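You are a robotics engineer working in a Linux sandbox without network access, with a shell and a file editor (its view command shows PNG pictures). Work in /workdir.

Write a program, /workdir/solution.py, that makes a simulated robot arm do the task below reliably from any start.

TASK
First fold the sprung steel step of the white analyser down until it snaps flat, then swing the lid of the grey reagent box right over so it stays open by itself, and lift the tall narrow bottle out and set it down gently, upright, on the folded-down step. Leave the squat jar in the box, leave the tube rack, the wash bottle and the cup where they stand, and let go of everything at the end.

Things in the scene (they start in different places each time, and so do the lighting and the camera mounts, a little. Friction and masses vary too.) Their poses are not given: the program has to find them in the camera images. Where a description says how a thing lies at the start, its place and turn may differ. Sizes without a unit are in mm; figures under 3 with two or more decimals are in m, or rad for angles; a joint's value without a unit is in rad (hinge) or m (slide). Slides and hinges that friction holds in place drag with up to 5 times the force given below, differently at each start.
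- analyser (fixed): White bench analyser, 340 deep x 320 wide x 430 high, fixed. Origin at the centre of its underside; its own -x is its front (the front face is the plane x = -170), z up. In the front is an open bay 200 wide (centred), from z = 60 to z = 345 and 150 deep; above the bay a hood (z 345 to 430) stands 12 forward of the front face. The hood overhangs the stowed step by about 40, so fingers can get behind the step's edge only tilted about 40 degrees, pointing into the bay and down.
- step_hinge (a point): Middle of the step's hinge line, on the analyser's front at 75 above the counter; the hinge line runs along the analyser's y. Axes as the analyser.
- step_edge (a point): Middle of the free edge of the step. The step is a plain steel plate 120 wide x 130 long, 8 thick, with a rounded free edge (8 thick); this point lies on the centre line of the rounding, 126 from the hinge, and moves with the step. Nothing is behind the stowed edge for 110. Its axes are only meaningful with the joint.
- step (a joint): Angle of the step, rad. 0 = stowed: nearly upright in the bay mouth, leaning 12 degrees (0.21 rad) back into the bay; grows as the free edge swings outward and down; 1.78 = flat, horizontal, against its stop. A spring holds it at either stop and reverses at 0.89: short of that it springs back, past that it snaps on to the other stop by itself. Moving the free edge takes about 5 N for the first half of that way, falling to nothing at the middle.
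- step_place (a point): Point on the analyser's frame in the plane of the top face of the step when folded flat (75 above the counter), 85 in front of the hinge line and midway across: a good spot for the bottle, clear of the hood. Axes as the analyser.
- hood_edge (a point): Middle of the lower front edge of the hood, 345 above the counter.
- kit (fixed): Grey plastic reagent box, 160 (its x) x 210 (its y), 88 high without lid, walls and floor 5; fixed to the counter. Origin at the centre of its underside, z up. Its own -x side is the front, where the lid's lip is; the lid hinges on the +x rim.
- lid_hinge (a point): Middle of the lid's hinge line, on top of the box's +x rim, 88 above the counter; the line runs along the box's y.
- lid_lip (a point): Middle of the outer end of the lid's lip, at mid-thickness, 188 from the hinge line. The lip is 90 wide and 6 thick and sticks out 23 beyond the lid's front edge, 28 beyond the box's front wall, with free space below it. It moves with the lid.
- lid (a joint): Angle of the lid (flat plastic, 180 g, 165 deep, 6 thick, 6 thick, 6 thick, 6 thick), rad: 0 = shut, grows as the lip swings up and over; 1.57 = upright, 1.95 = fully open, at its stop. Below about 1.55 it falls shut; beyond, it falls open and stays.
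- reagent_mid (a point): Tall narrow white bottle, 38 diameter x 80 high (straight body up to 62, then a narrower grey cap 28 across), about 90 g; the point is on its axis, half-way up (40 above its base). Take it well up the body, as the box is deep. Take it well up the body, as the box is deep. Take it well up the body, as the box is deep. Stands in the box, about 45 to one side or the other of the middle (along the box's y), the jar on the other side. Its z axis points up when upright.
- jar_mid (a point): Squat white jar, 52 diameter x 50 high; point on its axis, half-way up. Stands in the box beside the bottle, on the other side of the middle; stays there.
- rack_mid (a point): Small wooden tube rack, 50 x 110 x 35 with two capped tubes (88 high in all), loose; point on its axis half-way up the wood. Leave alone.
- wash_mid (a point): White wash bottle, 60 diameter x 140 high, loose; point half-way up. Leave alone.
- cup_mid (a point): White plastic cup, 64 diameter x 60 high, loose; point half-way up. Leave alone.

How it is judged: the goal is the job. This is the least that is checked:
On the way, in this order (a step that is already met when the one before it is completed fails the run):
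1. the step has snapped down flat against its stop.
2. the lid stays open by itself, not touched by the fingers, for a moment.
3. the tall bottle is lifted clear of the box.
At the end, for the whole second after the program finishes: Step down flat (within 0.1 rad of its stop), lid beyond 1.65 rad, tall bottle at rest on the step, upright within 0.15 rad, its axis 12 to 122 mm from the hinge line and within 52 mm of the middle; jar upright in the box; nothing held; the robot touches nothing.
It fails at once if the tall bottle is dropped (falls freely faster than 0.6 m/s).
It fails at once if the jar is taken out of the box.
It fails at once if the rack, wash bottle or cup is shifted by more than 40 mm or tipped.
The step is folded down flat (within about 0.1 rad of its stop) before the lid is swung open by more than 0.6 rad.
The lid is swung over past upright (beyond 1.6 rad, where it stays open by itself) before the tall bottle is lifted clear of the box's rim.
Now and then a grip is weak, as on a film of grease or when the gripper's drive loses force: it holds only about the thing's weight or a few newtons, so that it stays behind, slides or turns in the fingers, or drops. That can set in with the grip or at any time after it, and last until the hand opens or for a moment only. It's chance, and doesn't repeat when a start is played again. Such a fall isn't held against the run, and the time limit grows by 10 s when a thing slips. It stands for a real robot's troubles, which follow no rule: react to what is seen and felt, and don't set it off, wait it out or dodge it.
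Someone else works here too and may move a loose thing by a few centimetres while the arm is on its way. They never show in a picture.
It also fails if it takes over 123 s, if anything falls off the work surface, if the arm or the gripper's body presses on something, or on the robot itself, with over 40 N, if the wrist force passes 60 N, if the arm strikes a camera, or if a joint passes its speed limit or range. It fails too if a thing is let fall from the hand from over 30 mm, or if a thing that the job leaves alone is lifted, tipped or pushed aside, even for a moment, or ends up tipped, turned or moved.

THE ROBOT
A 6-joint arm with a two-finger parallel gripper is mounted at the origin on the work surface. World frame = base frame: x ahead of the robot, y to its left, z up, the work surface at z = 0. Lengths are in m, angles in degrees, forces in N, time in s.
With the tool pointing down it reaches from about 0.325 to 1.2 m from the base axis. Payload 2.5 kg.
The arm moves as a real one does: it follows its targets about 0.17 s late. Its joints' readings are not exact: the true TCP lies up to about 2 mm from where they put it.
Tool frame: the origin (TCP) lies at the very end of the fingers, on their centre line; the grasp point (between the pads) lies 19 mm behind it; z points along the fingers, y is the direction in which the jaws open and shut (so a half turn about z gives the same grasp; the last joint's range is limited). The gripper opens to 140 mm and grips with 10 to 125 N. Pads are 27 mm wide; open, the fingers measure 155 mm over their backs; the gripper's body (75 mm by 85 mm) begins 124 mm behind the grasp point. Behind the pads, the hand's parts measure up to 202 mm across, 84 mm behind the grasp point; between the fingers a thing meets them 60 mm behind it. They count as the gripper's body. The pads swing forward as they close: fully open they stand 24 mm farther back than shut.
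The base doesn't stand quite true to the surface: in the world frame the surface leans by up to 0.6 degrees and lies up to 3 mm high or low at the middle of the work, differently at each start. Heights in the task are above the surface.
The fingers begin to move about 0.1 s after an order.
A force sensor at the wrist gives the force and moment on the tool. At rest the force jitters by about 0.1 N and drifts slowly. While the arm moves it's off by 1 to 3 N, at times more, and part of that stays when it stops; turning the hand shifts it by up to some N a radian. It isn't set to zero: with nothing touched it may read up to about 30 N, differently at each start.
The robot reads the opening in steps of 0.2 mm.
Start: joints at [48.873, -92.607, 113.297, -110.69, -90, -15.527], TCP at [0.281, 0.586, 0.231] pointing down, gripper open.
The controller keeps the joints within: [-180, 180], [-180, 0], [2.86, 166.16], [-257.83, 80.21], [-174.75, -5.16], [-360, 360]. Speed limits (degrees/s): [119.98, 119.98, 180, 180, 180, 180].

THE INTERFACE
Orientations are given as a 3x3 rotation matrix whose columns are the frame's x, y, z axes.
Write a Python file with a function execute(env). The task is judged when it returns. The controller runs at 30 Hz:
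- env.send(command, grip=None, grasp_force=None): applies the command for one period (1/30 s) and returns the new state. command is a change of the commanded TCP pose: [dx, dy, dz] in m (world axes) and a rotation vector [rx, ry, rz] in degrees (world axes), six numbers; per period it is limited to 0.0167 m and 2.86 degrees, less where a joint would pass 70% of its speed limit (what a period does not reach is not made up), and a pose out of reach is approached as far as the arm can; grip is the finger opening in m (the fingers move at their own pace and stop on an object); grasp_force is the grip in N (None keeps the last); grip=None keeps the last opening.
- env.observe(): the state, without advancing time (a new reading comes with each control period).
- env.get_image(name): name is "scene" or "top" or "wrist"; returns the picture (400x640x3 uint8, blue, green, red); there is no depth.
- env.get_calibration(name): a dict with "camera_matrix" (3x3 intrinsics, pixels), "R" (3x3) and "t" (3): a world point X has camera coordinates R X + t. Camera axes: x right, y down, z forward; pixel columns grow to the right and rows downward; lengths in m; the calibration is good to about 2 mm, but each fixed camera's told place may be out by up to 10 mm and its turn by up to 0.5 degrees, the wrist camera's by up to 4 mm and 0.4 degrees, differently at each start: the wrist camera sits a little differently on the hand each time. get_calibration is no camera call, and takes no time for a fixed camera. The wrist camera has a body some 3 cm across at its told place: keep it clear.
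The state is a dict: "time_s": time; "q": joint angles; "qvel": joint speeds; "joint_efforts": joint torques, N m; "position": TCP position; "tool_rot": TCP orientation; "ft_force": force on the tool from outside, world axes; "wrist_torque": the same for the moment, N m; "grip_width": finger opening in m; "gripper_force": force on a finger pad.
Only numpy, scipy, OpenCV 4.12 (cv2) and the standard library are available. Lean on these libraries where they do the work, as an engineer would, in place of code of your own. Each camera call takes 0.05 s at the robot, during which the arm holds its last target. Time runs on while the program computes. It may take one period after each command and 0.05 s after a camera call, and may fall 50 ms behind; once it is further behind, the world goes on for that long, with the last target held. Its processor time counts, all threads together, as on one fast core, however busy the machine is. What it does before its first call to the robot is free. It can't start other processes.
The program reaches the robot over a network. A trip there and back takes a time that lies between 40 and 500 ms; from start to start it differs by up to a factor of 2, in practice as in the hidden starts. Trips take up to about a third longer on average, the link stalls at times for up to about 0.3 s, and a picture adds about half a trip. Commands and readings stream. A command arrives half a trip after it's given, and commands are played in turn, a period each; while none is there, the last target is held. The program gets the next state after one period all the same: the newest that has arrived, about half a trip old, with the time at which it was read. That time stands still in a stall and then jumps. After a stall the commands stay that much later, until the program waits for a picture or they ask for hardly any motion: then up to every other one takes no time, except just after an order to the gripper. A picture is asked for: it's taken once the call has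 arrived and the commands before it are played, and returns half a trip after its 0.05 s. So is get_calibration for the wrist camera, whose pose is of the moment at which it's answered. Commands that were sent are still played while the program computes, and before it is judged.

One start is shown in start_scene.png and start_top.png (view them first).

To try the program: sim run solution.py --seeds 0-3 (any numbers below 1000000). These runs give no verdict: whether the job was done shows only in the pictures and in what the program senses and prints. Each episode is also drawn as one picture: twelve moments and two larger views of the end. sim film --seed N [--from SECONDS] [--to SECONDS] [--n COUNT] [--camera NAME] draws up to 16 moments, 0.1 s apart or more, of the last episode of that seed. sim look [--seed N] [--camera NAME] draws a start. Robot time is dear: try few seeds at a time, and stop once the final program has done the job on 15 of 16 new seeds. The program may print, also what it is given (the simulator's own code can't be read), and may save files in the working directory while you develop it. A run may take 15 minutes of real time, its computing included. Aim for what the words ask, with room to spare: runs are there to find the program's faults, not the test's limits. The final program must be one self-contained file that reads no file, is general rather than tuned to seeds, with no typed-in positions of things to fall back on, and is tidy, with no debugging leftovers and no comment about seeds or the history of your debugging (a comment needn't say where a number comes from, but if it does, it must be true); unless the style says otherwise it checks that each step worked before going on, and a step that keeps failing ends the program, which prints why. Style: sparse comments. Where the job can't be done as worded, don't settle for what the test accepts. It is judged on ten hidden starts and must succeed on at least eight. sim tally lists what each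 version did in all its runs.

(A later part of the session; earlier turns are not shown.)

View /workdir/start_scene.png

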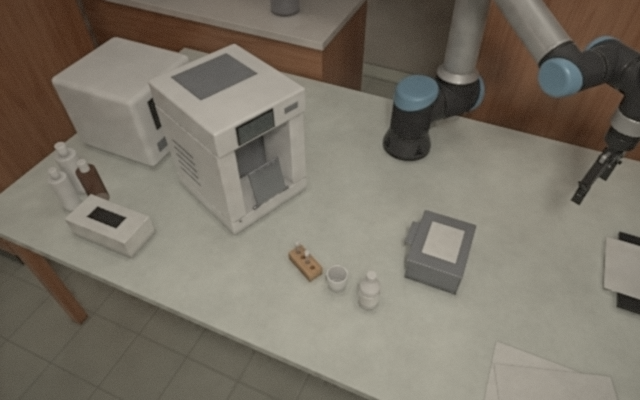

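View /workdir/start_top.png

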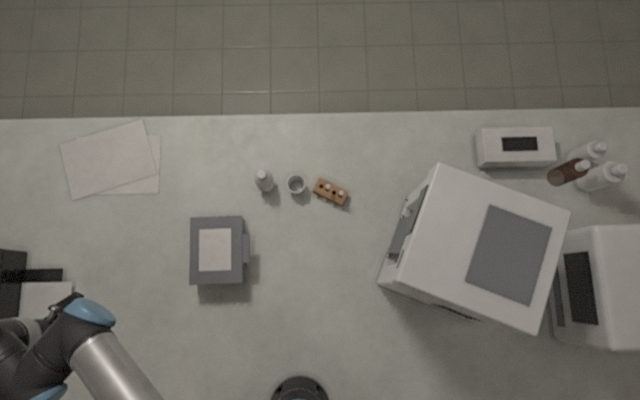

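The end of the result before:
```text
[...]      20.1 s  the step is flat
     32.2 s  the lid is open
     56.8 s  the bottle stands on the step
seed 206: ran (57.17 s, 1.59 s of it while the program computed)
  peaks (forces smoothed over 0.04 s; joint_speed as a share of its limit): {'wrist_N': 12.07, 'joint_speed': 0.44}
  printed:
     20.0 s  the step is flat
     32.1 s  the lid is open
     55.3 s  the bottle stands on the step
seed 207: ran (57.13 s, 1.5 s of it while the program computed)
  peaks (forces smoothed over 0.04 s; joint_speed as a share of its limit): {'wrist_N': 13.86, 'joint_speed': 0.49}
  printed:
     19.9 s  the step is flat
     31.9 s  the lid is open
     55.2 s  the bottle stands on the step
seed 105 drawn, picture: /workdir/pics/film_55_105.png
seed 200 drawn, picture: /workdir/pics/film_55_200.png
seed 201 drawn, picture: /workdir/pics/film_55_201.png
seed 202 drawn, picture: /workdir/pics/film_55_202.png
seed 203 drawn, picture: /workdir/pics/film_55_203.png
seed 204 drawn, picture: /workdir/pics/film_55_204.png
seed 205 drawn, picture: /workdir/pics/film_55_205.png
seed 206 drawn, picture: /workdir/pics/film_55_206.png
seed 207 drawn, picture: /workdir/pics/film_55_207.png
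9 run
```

```bash
cd /workdir; sim run solution.py --seeds 208-215; sim tally | tail -5
```

```text
seed 208: stopped at 50.53 s: the force at the wrist passed 60 N (50.53 s, 1.0 s of it while the program computed)
  peaks (forces smoothed over 0.04 s; joint_speed as a share of its limit): {'wrist_N': 60.1, 'joint_speed': 0.46}
  printed:
     20.1 s  the step is flat
     32.2 s  the lid is open
seed 209: ran (55.1 s, 1.12 s of it while the program computed)
  peaks (forces smoothed over 0.04 s; joint_speed as a share of its limit): {'wrist_N': 10.05, 'joint_speed': 0.36}
  printed:
     19.4 s  the step is flat
     31.3 s  the lid is open
     53.7 s  the bottle stands on the step
seed 210: ran (59.71 s, 1.18 s of it while the program computed)
  peaks (forces smoothed over 0.04 s; joint_speed as a share of its limit): {'wrist_N': 17.03, 'joint_speed': 0.42}
  printed:
     20.9 s  the step is flat
     33.4 s  the lid is open
     58.2 s  the bottle stands on the step
seed 211: ran (54.4 s, 1.05 s of it while the program computed)
  peaks (forces smoothed over 0.04 s; joint_speed as a share of its limit): {'wrist_N': 9.77, 'joint_speed': 0.45}
  printed:
     19.4 s  the step is flat
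     31.4 s  the lid is open
     53.0 s  the bottle stands on the step
seed 212: stopped at 42.63 s: the force at the wrist passed 60 N (42.63 s, 3.42 s of it while the program computed)
  peaks (forces smoothed over 0.04 s; joint_speed as a share of its limit): {'wrist_N': 66.16, 'joint_speed': 0.35}
  printed:
     19.1 s  the step is flat
     31.0 s  the lid is open
seed 213: ran (61.28 s, 1.57 s of it while the program computed)
  peaks (forces smoothed over 0.04 s; joint_speed as a share of its limit): {'wrist_N': 14.08, 'joint_speed': 0.47}
  printed:
     21.4 s  the step is flat
     33.8 s  the lid is open
     59.4 s  the bottle stands on the step
seed 214: ran (58.18 s, 1.48 s of it while the program computed)
  peaks (forces smoothed over 0.04 s; joint_speed as a share of its limit): {'wrist_N': 17.0, 'joint_speed': 0.47}
  printed:
     20.7 s  the step is flat
     33.0 s  the lid is open
     56.3 s  the bottle stands on the step
seed 215: ran (40.92 s, 3.78 s of it while the program computed)
  peaks (forces smoothed over 0.04 s; joint_speed as a share of its limit): {'wrist_N': 8.57, 'joint_speed': 0.35}
  printed:
     19.1 s  the step is flat
     31.0 s  the lid is open
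    Stopped: there is no room to grip the bottle
seed 208 drawn, picture: /workdir/pics/film_63_208.png
seed 209 drawn, picture: /workdir/pics/film_63_209.png
seed 210 drawn, picture: /workdir/pics/film_63_210.png
seed 211 drawn, picture: /workdir/pics/film_63_211.png
seed 212 drawn, picture: /workdir/pics/film_63_212.png
seed 213 drawn, picture: /workdir/pics/film_63_213.png
seed 214 drawn, picture: /workdir/pics/film_63_214.png
seed 215 drawn, picture: /workdir/pics/film_63_215.png
8 run
version 13, devdrop12.py: 1 runs, on seeds 12; peak wrist force 15 N, highest fall 30 mm, largest shift of a thing to be left alone 0 mm
version 14, devdrop11.py: 1 runs, on seeds 11; peak wrist force 7 N, highest fall 103 mm, largest shift of a thing to be left alone 0 mm
version 15, solution.py: 8 runs, on seeds 100-107; peak wrist force 16 N, highest fall 0 mm, largest shift of a thing to be left alone 0 mm
version 16, dev.py: 1 runs, on seeds 105; peak wrist force 6 N, highest fall 0 mm, largest shift of a thing to be left alone 0 mm
version 17, solution.py as it stands: 17 runs, on seeds 105,200-215; peak wrist force 66 N, highest fall 0 mm, largest shift of a thing to be left alone 0 mm
```

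```bash
cd /workdir; sim film --seed 208 --from 38 --to 50.5 --n 16 --camera wrist; sim film --seed 212 --from 30 --to 42.6 --n 12 --camera wrist; ls -t pics | head -3
```

View /workdir/pics/film_63_208.png

View /workdir/pics/film_63_212.png

View /workdir/pics/film_63_215.png

```text
picture: /workdir/pics/part_2_208.png
picture: /workdir/pics/part_3_212.png
part_3_212.png
part_2_208.png
film_63_215.png
```

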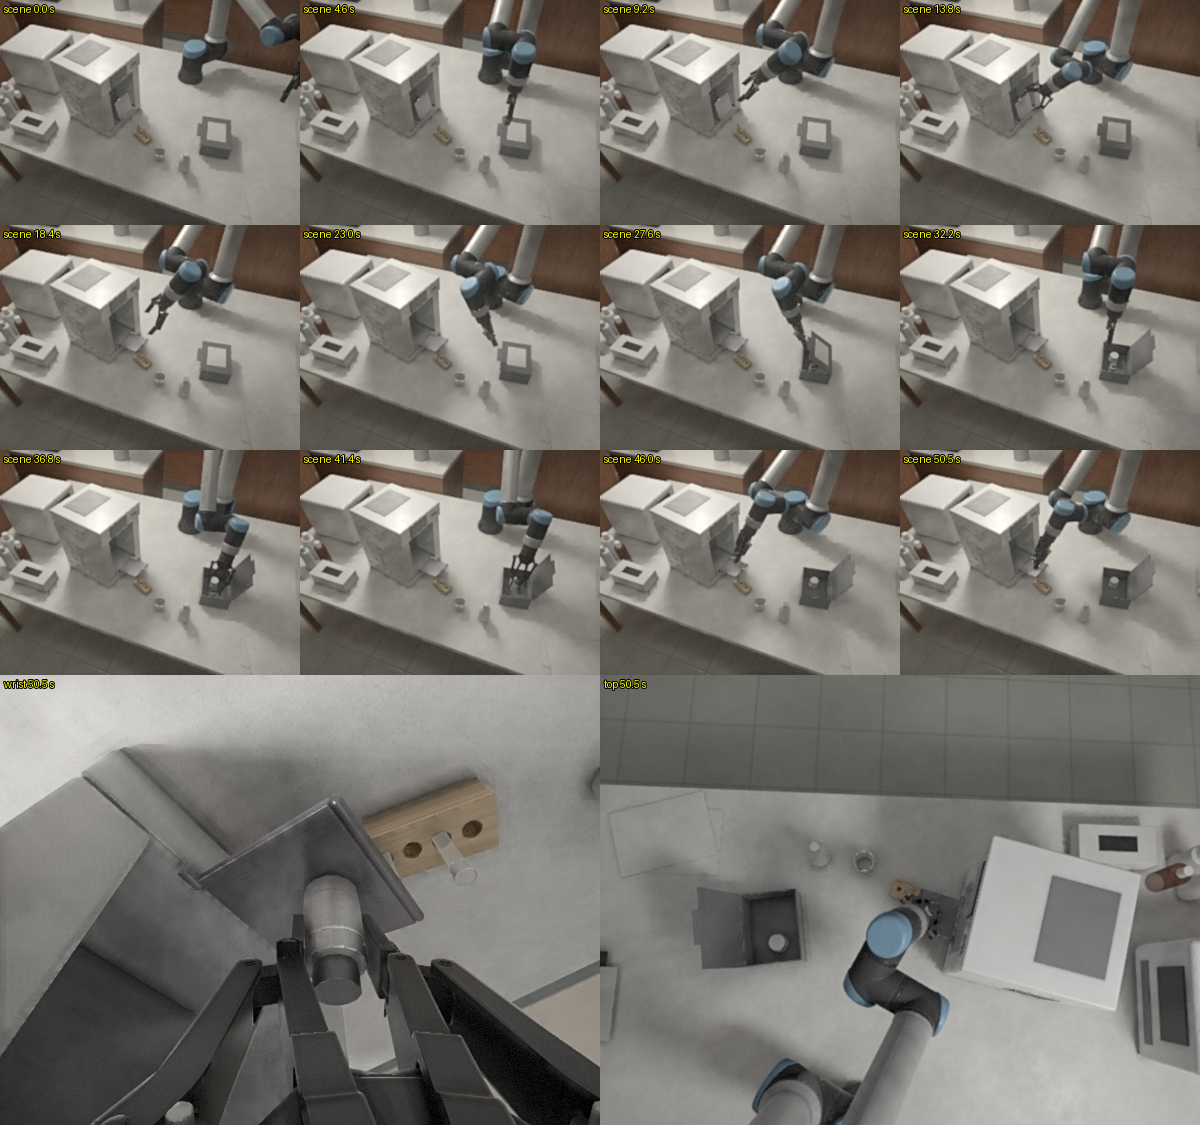

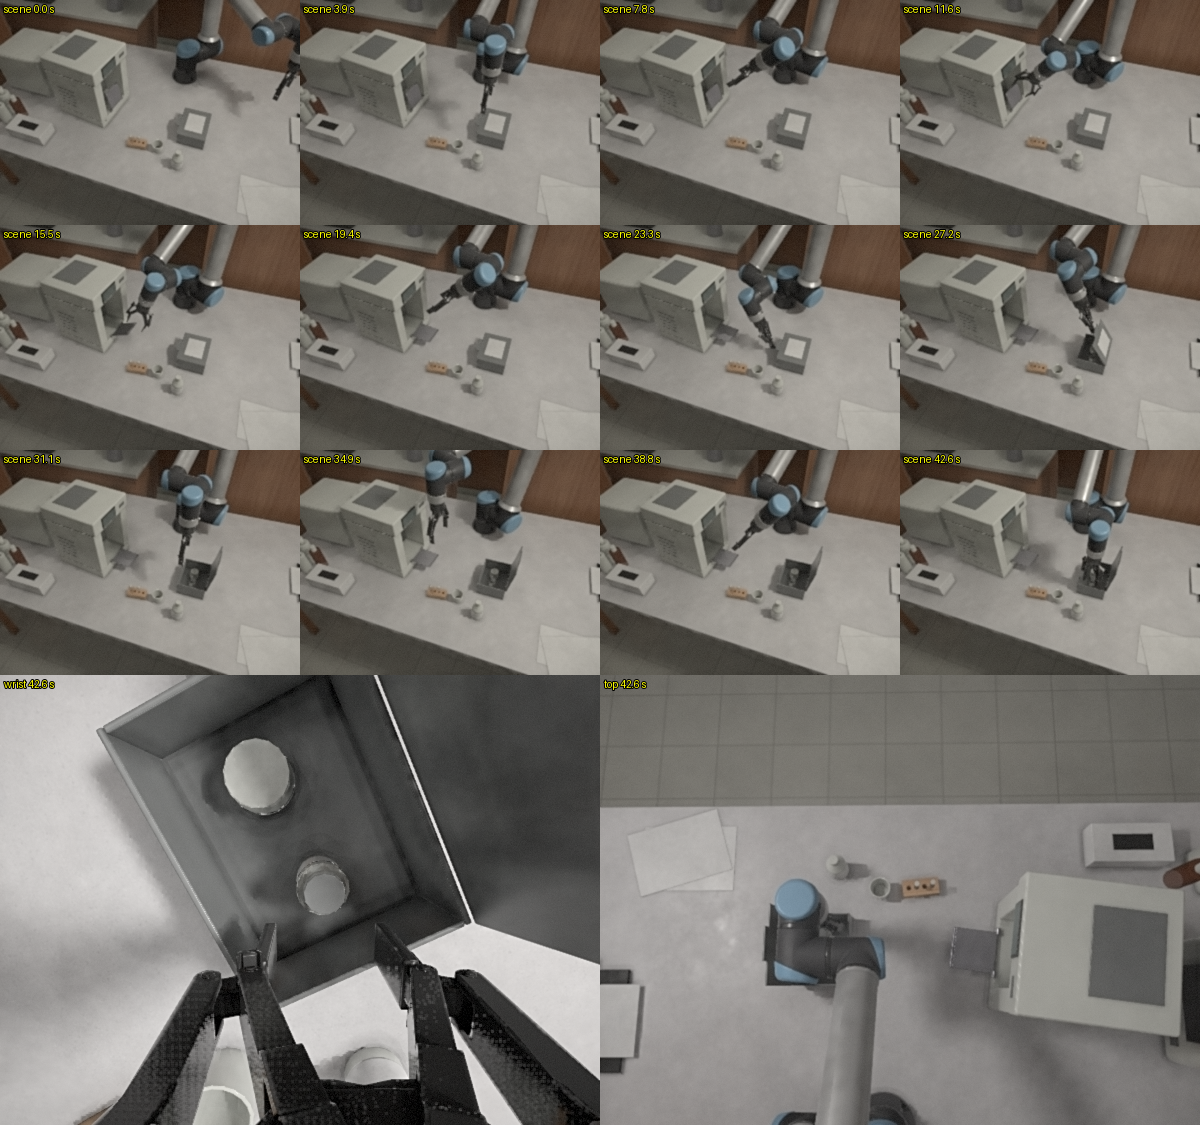

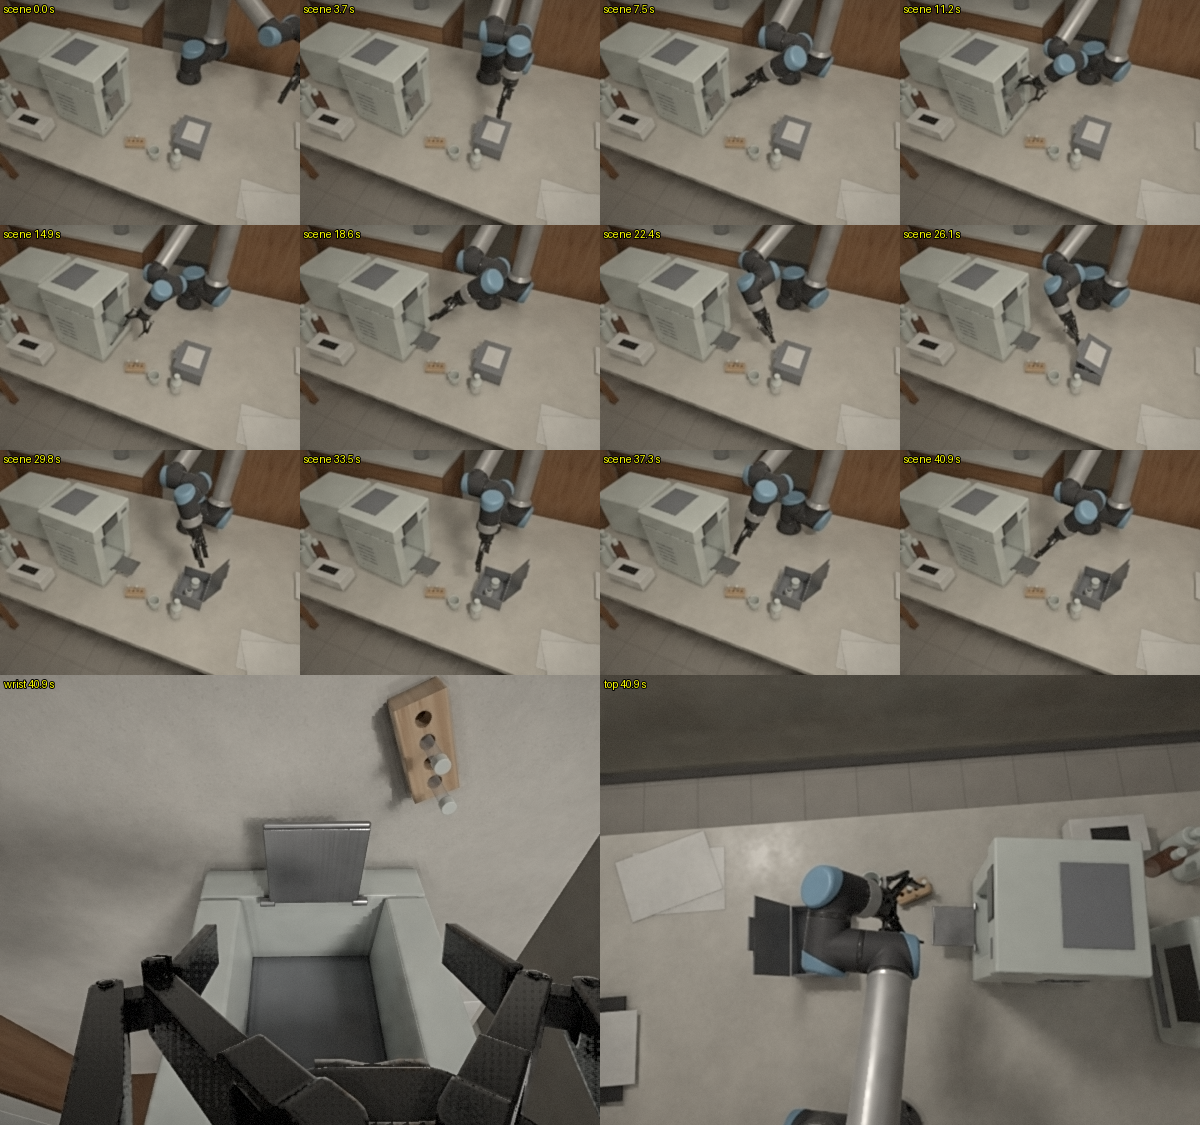

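```bash
cd /workdir; mv d/r* drops/; cat > stop.py <<'E'

_mb = Job.move_bottle
def _mb2(self, view):
    if self.analyser.yaw > -1000 and MODE == 'look':
        r = self.robot
        for x, t in ((-75, 0),):
            self.look(self.box.world(mm(0, 0, 170)), hand(self.box.yaw + 90, -25))
        return
    _mb(self, view)
Job.move_bottle = _mb2
E
(cat solution.py; echo "MODE='look'"; cat stop.py dbg.py) > devl.py; sim run devl.py --seeds 212,215 | grep log; sim run dev.py --seeds 208; ls d
```

View /workdir/pics/part_2_208.png

```text
    log r50_902
    log r57_885
seed 208: stopped at 50.60 s: the force at the wrist passed 60 N (50.6 s, 1.03 s of it while the program computed)
  peaks (forces smoothed over 0.04 s; joint_speed as a share of its limit): {'wrist_N': 60.25, 'joint_speed': 0.46}
  printed:
     20.1 s  the step is flat
     32.3 s  the lid is open
seed 208 drawn, picture: /workdir/pics/film_66_208.png
1 run
g0.pkl
g1.pkl
g10.pkl
g11.pkl
g2.pkl
g3.pkl
g4.pkl
g5.pkl
g6.pkl
g7.pkl
g8.pkl
g9.pkl
l1027.pkl
l1137.pkl
l1150.pkl
l931.pkl
r50_902.pkl
r57_885.pkl
```

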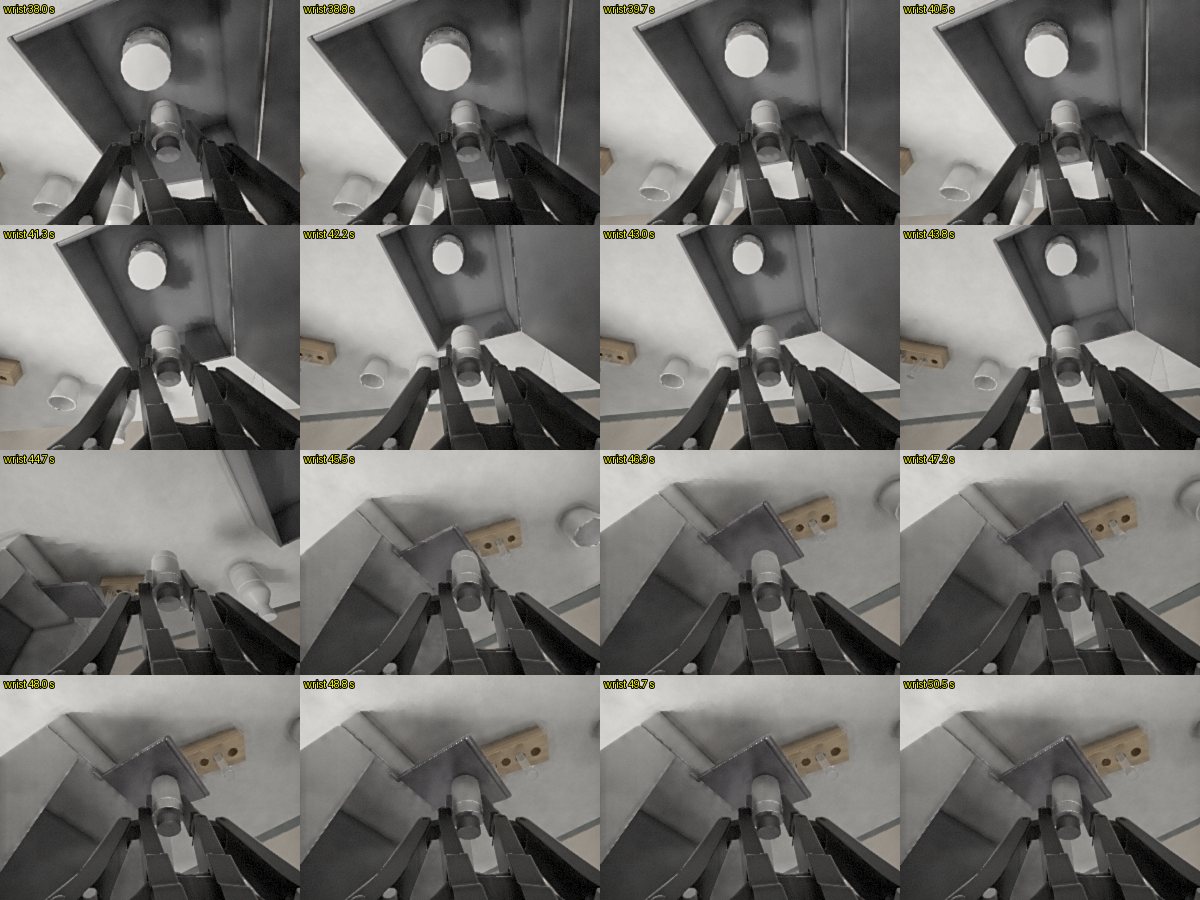

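```bash
cd /workdir; sim film --seed 208 --from 15 --to 20 --n 4 --camera wrist; sim film --seed 208 --from 30 --to 30.1 --n 1 --camera scene;  sim film --seed 208 --from 30 --to 30.1 --n 1 --camera top; sim look --seed 208 --camera top; cat > stop2.py <<'E'

def _ol(self):
    self.look(self.analyser.world(mm(-345, 0, 260)), hand(self.analyser.yaw+180))
    self.look(self.analyser.world(mm(-300, -90, 200)), hand(self.analyser.yaw+225, -50))
    raise Failure('done')
Job.open_lid = _ol
E
cat solution.py stop2.py dbg.py > devl.py; sim run devl.py --seeds 208 | grep log;  python3 -c "
import glob,pickle,cv2,numpy as np,os
L=pickle.load(open(max(glob.glob('d/r*'),key=os.path.getmtime),'rb'))
I=[w[0] for w in L['views'][1:5]]
cv2.imwrite('m0.png',cv2.resize(cv2.convertScaleAbs(np.vstack([np.hstack(I[:2]),np.hstack(I[2:])]),alpha=1.4),None,fx=1.5,fy=1.5,interpolation=2))"
```

View /workdir/m0.png

```text
picture: /workdir/pics/part_4_208.png
picture: /workdir/pics/part_5_208.png
picture: /workdir/pics/part_6_208.png
picture: /workdir/pics/look_18.png
    log r53_986
```

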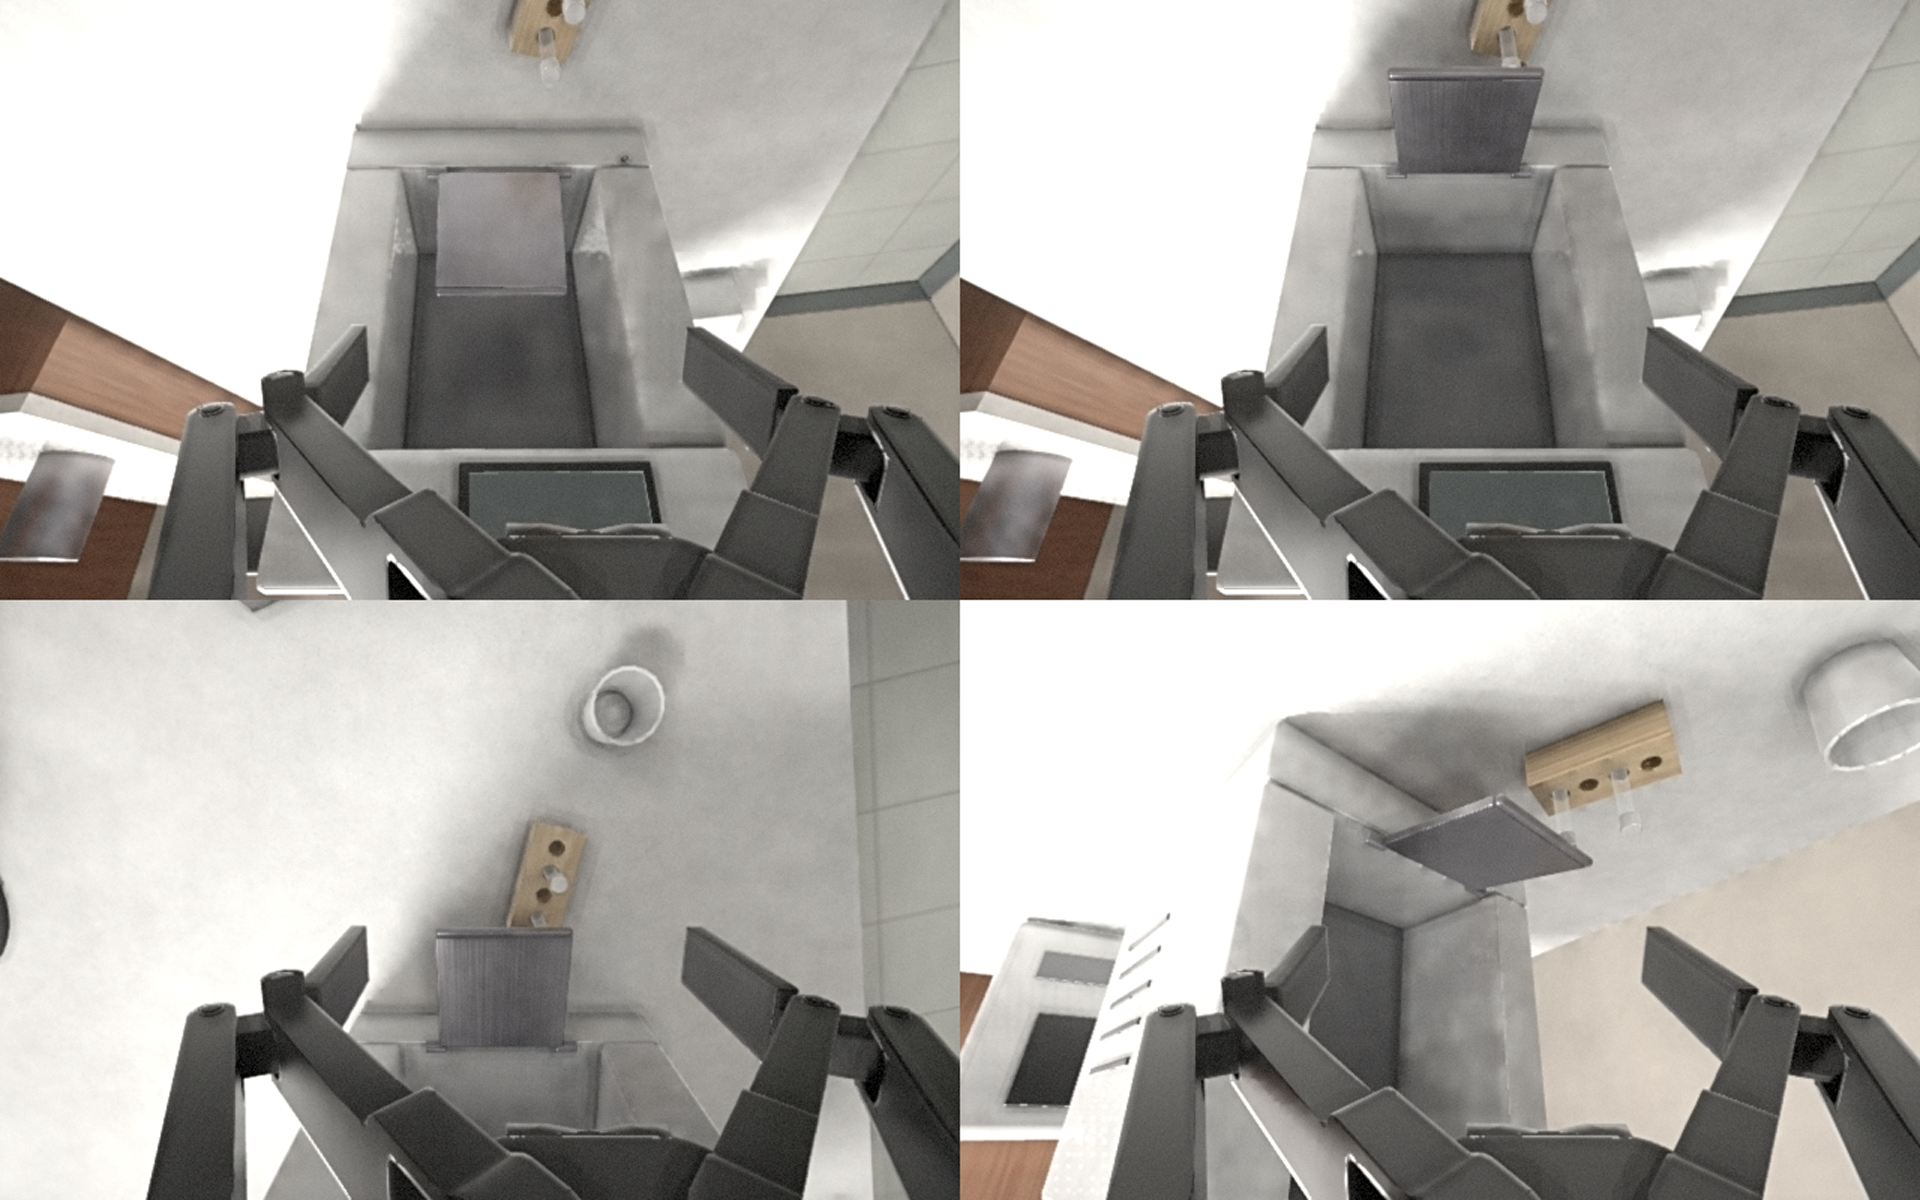

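```bash
cd /workdir; cat > t15.py <<'E'
exec(open('solution.py').read())
import pickle,glob
np.set_printoptions(precision=0,suppress=True,linewidth=200)
ims=[]
for fn in sorted(glob.glob('d/r*')+glob.glob('drops/r*')+glob.glob('old/r*')):
    L=pickle.load(open(fn,'rb')); an=Frame(*L['an']); v=View(*L['views'][3 if '50_718' in fn else 2][:4])
    A=np.arange(72,98.)
    sc=[]
    for a in A:
        E=outline(swing([(129.3,-56,-6),(129.3,56,-6)],a),0,False,3); px,n=edge_pixels(v,an.world(E[:,:3]),E[:,3:6]@an.axes.T); sc.append(np.median(contrast(v,px,n,1)))
    print(fn[-12:],np.array(sc)*100)
    u=v.project(an.world(mm(-300,0,71))).astype(int); im=cv2.resize(v.image[max(0,u[1]-20):u[1]+30,u[0]-60:u[0]+60],(360,150),interpolation=2); cv2.line(im,(0,60),(25,60),(0,0,255)); ims.append(im)
ims+=[ims[0]*0]*(-len(ims)%5)
top=np.vstack([np.hstack(ims[i:i+5]) for i in range(0,len(ims),5)]); o=[]
for f in ('r50_902','r57_885'):
    L=pickle.load(open(f'd/{f}.pkl','rb')); o+=[cv2.resize(L['views'][3][0][40:200,240:400],(450,450),interpolation=2),cv2.resize(L['views'][4][0][40:300,210:470],(450,450),interpolation=2)]
cv2.imwrite('m0.png',cv2.convertScaleAbs(np.vstack([top,np.hstack(o)]),alpha=1.3))
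E
python3 t15.py
```

View /workdir/m0.png

```text
/r50_902.pkl [  1.   1.   0.   1.   1.   2.  13.  31. -10. -18.  45.  21. -43. -30.  10.  16.   5.  -0.  -1.  -1.  -0.   0.   1.   1.   1.   1.]
/r53_986.pkl [ 1. -5. -3. 18. 13. -2. -2.  5.  3. -1. -1. -1. -1. -1. -0.  1.  1.  1.  1.  1.  1.  1.  1.  0.  0.  0.]
/r57_885.pkl [  1.   1.   1.   1.   1.   1.   1.   1.   2.   6.  -8. -17.  11.  35.  12. -30. -30.   5.  23.  17.   6.   1.   0.   0.   0.   0.]
/r48_751.pkl [  0.   0.   1.   1.   2.   2.   2.   3.  -1. -17. -25.   4.  28.  16.   6.  -5. -10. -13. -14.  -8.  -1.   1.   2.   3.   2.   2.]
/r50_718.pkl [  1.   1.   1.   1.   1.   1.   1.   2.   2.  -6. -19.   3.  30.  25. -14. -36. -15.   7.  10.   4.   1.   0.  -0.  -1.  -0.  -0.]
/r50_958.pkl [  1.   1.   1.   1.   1.   1.   1.   2.   2.  -5. -21. -13.  27.  26.  -8. -20. -10.  -3.  -3.  -4.   0.   1.   2.   3.   3.   4.]
/r53_875.pkl [  0.   0.   0.   0.   0.   0.   0.   1.   3.  -1. -14.  -2.  30.  34.  -4. -34. -21.  10.  17.  10.   4.   3.   5.   5.   5.   4.]
/r54_754.pkl [  1.   1.   1.   2.   2.   3.   3.   3.  -0. -15. -12.  20.  19.  -2. -12.  -6.   2.  -1.  -3.  -1.   1.   0.   0.   1.   1.   1.]
/r55_823.pkl [  0.   0.   0.   1.   2.   3.   4.   4.  -0. -21. -16.  27.  22.  -4. -15. -15.  -9.  -5.  -3.  -1.  -0.   0.  -0.  -0.  -0.   0.]
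/r59_980.pkl [  1.   0.   1.   1.   1.   1.   1.   2.  -0.  -7. -15.  -2.  24.  23.  -4. -24. -12.   9.  14.   7.   2.   0.   0.   0.   0.   0.]
/r45_766.pkl [  0.   0.   0.   0.   1.   1.   0.   4.  12.  -5. -14.  22.  39.   3. -29. -14.  13.  14.   5.   0.  -0.  -1.  -0.   0.   0.   1.]
/r48_727.pkl [  1.   1.   0.   1.   1.   1.   1.   2.  -3. -28. -33.  18.  29.   3. -21. -19.  10.  30.  22.   8.   0.  -1.  -1.  -1.  -0.   0.]
/r53_955.pkl [  0.   0.   0.   0.   0.   1.   1.   1.   2.  -2. -17.  -8.  19.  23.  -1. -18. -10.   9.  12.  10.   6.   7.   7.   3.   3.   2.]
/r55_770.pkl [  1.   1.   0.   1.   1.   1.   2.   4.   3. -21. -19.  23.  20. -19. -27.  -2.   7.  11.   7.   1.  -1.  -1.  -1.  -1.  -0.  -0.]
/r55_835.pkl [  1.   1.   1.   1.   1.   1.   1.   2.   2.  -0. -13.  -4.  23.  19.  -5. -20.  -8.   9.  14.   8.   3.   2.   2.   3.   3.   3.]
/r57_813.pkl [  0.   0.   0.   1.   1.   1.   1.   2.  -1. -17. -19.  18.  31.  -0. -19. -12.  -5.  -5.  -4.  -2.  -0.   0.   0.  -0.  -0.   0.]
/r58_731.pkl [  1.   1.   0.   0.   1.   1.   1.   1.   1.   7.  11. -18.  -4.  32.  27. -19. -29.  -0.  17.  12.   3.  -1.  -1.  -1.  -1.  -0.]
/r59_927.pkl [  1.   1.   1.   1.   1.   1.   1.   2.   4.  -4. -28.  -0.  37.   8. -19. -21.  -5.   9.  11.   6.   3.   3.   3.   3.   3.   2.]
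```

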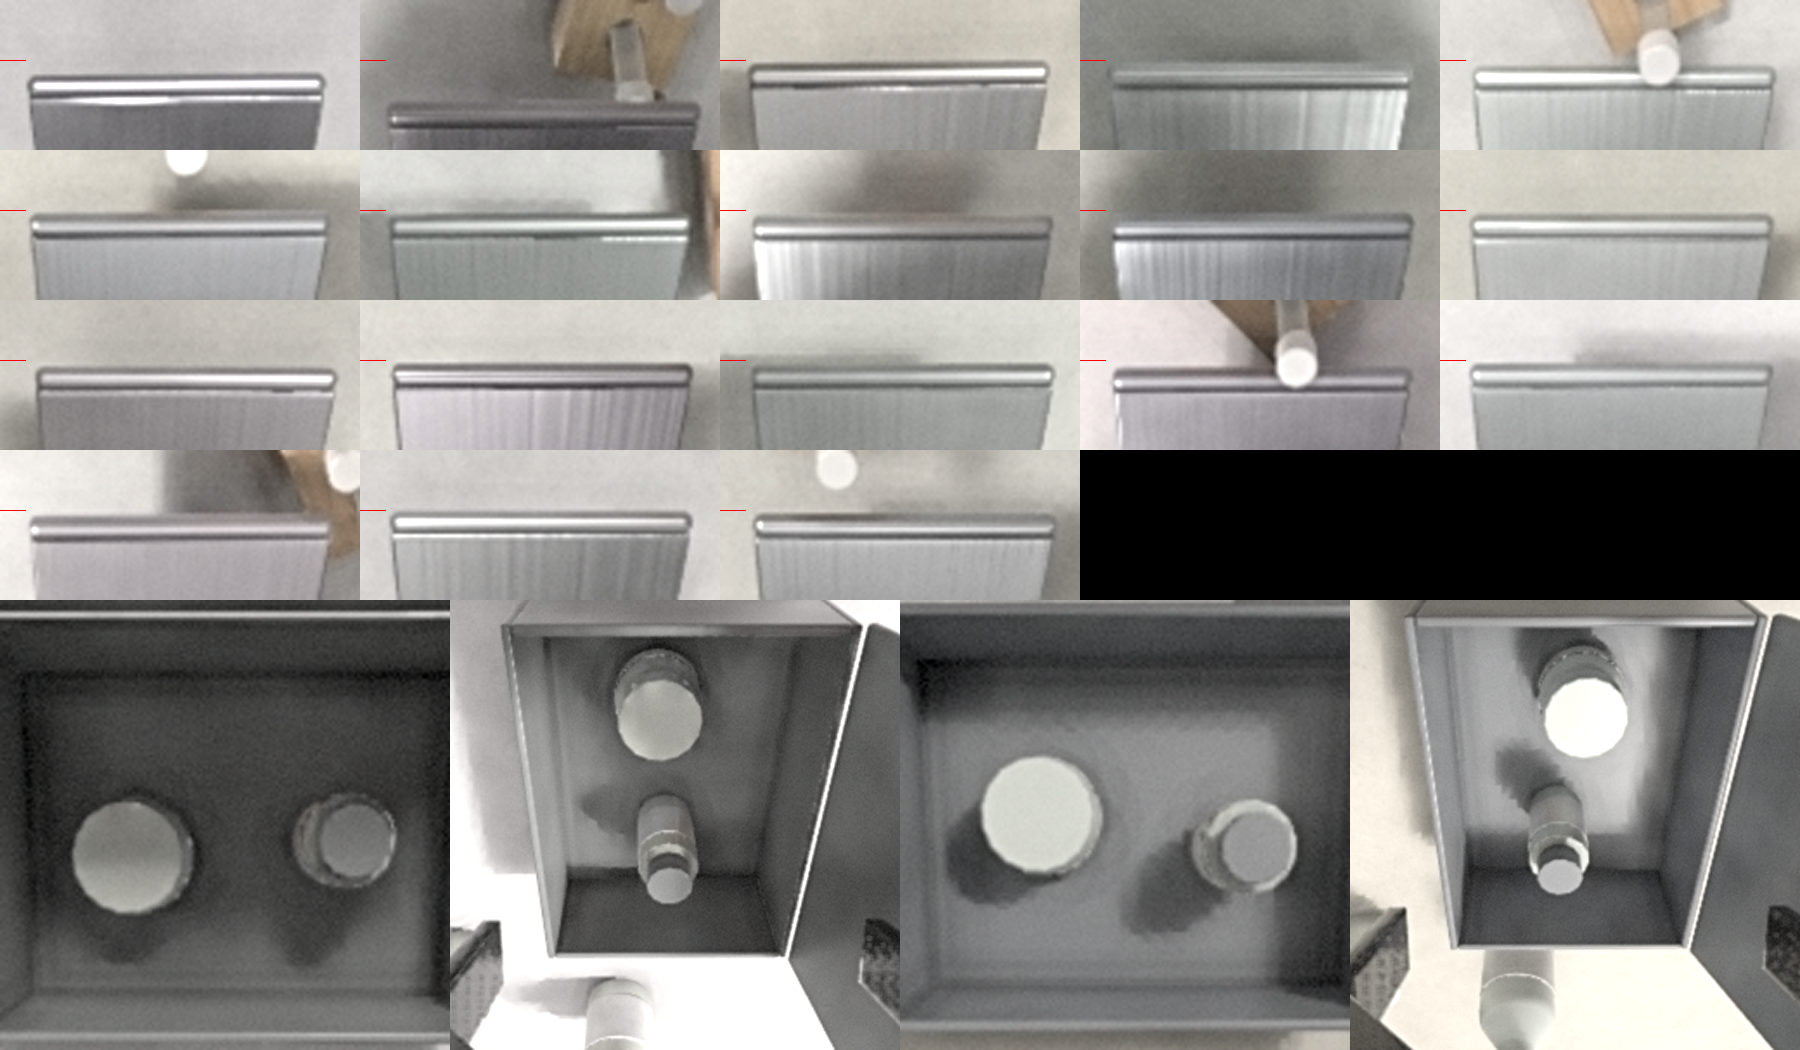

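```bash
cd /workdir; cat > t16.py <<'E'
exec(open('solution.py').read())
import pickle,glob
np.set_printoptions(precision=0,suppress=True,linewidth=200)
for fn in sorted(glob.glob('d/r*')+glob.glob('drops/r*')+glob.glob('old/r*')):
    L=pickle.load(open(fn,'rb')); j=Job.__new__(Job); j.box=Frame(*L['box']); an=Frame(*L['an']); k=2 if '50_718' in fn else 0
    v=View(*L['views'][2+k//2][:4]); A=np.arange(68,100,.5); sc=[]
    for a in A:
        E=outline(swing([(125,-56,0),(125,56,0)],a),0,False,3); px,n=edge_pixels(v,an.world(E[:,:3]),E[:,3:6]@an.axes.T); sc.append(np.median(contrast(v,px,n,1))**2)
    o=['lean %.1f'%np.average(A,weights=sc)]
    if '53_986' not in fn:
      for w in L['views'][3+k:5+k]:
        v=View(*w[:4]); b=j.in_box(v); sp=j.box.world(grid((.056,.002),(.08,.002),(0,1))+.045*UP); r=ranked(v,sp,np.tile(UP,(len(sp),1)),30); t=track(v,r[0],.002); fp=[x.score for x in r if np.linalg.norm(x.middle-t.middle)>.03]+[0]
        o.append('%.2f%s full %.2f %s fp %.2f jar %s'%(b.score,'SL'[int(b.axis[2]<.5)],t.score,j.box.local(t.middle)[:2]*1e3,fp[0],j.box.local(j.jar)[:2]*1e3))
    print(fn[-11:],*o,sep=' | ')
E
python3 t16.py
```

```text
r50_902.pkl | lean 88.2 | 0.40L full 0.33 [-16. -64.] fp 0.31 jar [-14.  48.] | 0.72S full 0.72 [  2. -48.] fp 0.31 jar [-6. 44.]
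r53_986.pkl | lean 80.4
r57_885.pkl | lean 92.9 | 0.36L full 0.54 [ -7. -44.] fp 0.35 jar [ 6. 44.] | 0.66S full 0.66 [ -6. -46.] fp 0.35 jar [ 6. 40.]
r48_751.pkl | lean 90.3 | 0.73S full 0.73 [ 5. 46.] fp 0.32 jar [-10. -48.] | 0.72S full 0.73 [ 6. 47.] fp 0.31 jar [-10. -48.]
r50_718.pkl | lean 91.6 | 0.65S full 0.65 [ 6. 49.] fp 0.30 jar [-10. -44.] | 0.56S full 0.56 [ 6. 50.] fp 0.31 jar [-10. -44.]
r50_958.pkl | lean 90.3 | 0.65S full 0.65 [-4. 49.] fp 0.36 jar [  2. -44.] | 0.64S full 0.63 [-1. 50.] fp 0.32 jar [  2. -40.]
r53_875.pkl | lean 92.1 | 0.69S full 0.70 [ 0. 43.] fp 0.36 jar [-10. -48.] | 0.63S full 0.62 [ 2. 48.] fp 0.47 jar [ -6. -40.]
r54_754.pkl | lean 88.6 | 0.70S full 0.70 [ 7. 46.] fp 0.35 jar [  2. -48.] | 0.72S full 0.72 [ 8. 49.] fp 0.35 jar [  2. -44.]
r55_823.pkl | lean 89.1 | 0.66S full 0.66 [ -9. -48.] fp 0.33 jar [-10.  44.] | 0.63S full 0.63 [ -8. -48.] fp 0.36 jar [-10.  44.]
r59_980.pkl | lean 91.9 | 0.54S full 0.54 [-11. -44.] fp 0.31 jar [-10.  44.] | 0.70S full 0.70 [-12. -42.] fp 0.27 jar [-14.  44.]
r45_766.pkl | lean 90.5 | 0.60S full 0.60 [ -3. -45.] fp 0.32 jar [ 2. 40.] | 0.59S full 0.59 [ -2. -48.] fp 0.33 jar [ 2. 40.]
r48_727.pkl | lean 91.1 | 0.68S full 0.68 [ -2. -40.] fp 0.39 jar [-10.  48.] | 0.67S full 0.67 [ -3. -41.] fp 0.30 jar [-10.  48.]
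r53_955.pkl | lean 91.8 | 0.73S full 0.73 [ 4. 44.] fp 0.41 jar [ -6. -44.] | 0.67S full 0.67 [ 6. 47.] fp 0.26 jar [ -2. -44.]
r55_770.pkl | lean 89.8 | 0.63S full 0.63 [ 6. 46.] fp 0.31 jar [ -2. -40.] | 0.71S full 0.71 [ 8. 48.] fp 0.34 jar [ -2. -44.]
r55_835.pkl | lean 91.7 | 0.68S full 0.69 [-1. 41.] fp 0.32 jar [ -6. -40.] | 0.67S full 0.67 [ 0. 42.] fp 0.31 jar [ -2. -40.]
r57_813.pkl | lean 89.6 | 0.69S full 0.68 [-12. -42.] fp 0.31 jar [ 2. 44.] | 0.63S full 0.63 [-11. -43.] fp 0.29 jar [ 2. 40.]
r58_731.pkl | lean 92.2 | 0.70S full 0.69 [ -3. -43.] fp 0.38 jar [-6. 48.] | 0.61S full 0.61 [ -2. -43.] fp 0.45 jar [-6. 48.]
r59_927.pkl | lean 90.4 | 0.70S full 0.70 [  6. -49.] fp 0.37 jar [ 2. 48.] | 0.64S full 0.64 [  8. -48.] fp 0.34 jar [ 2. 48.]
```

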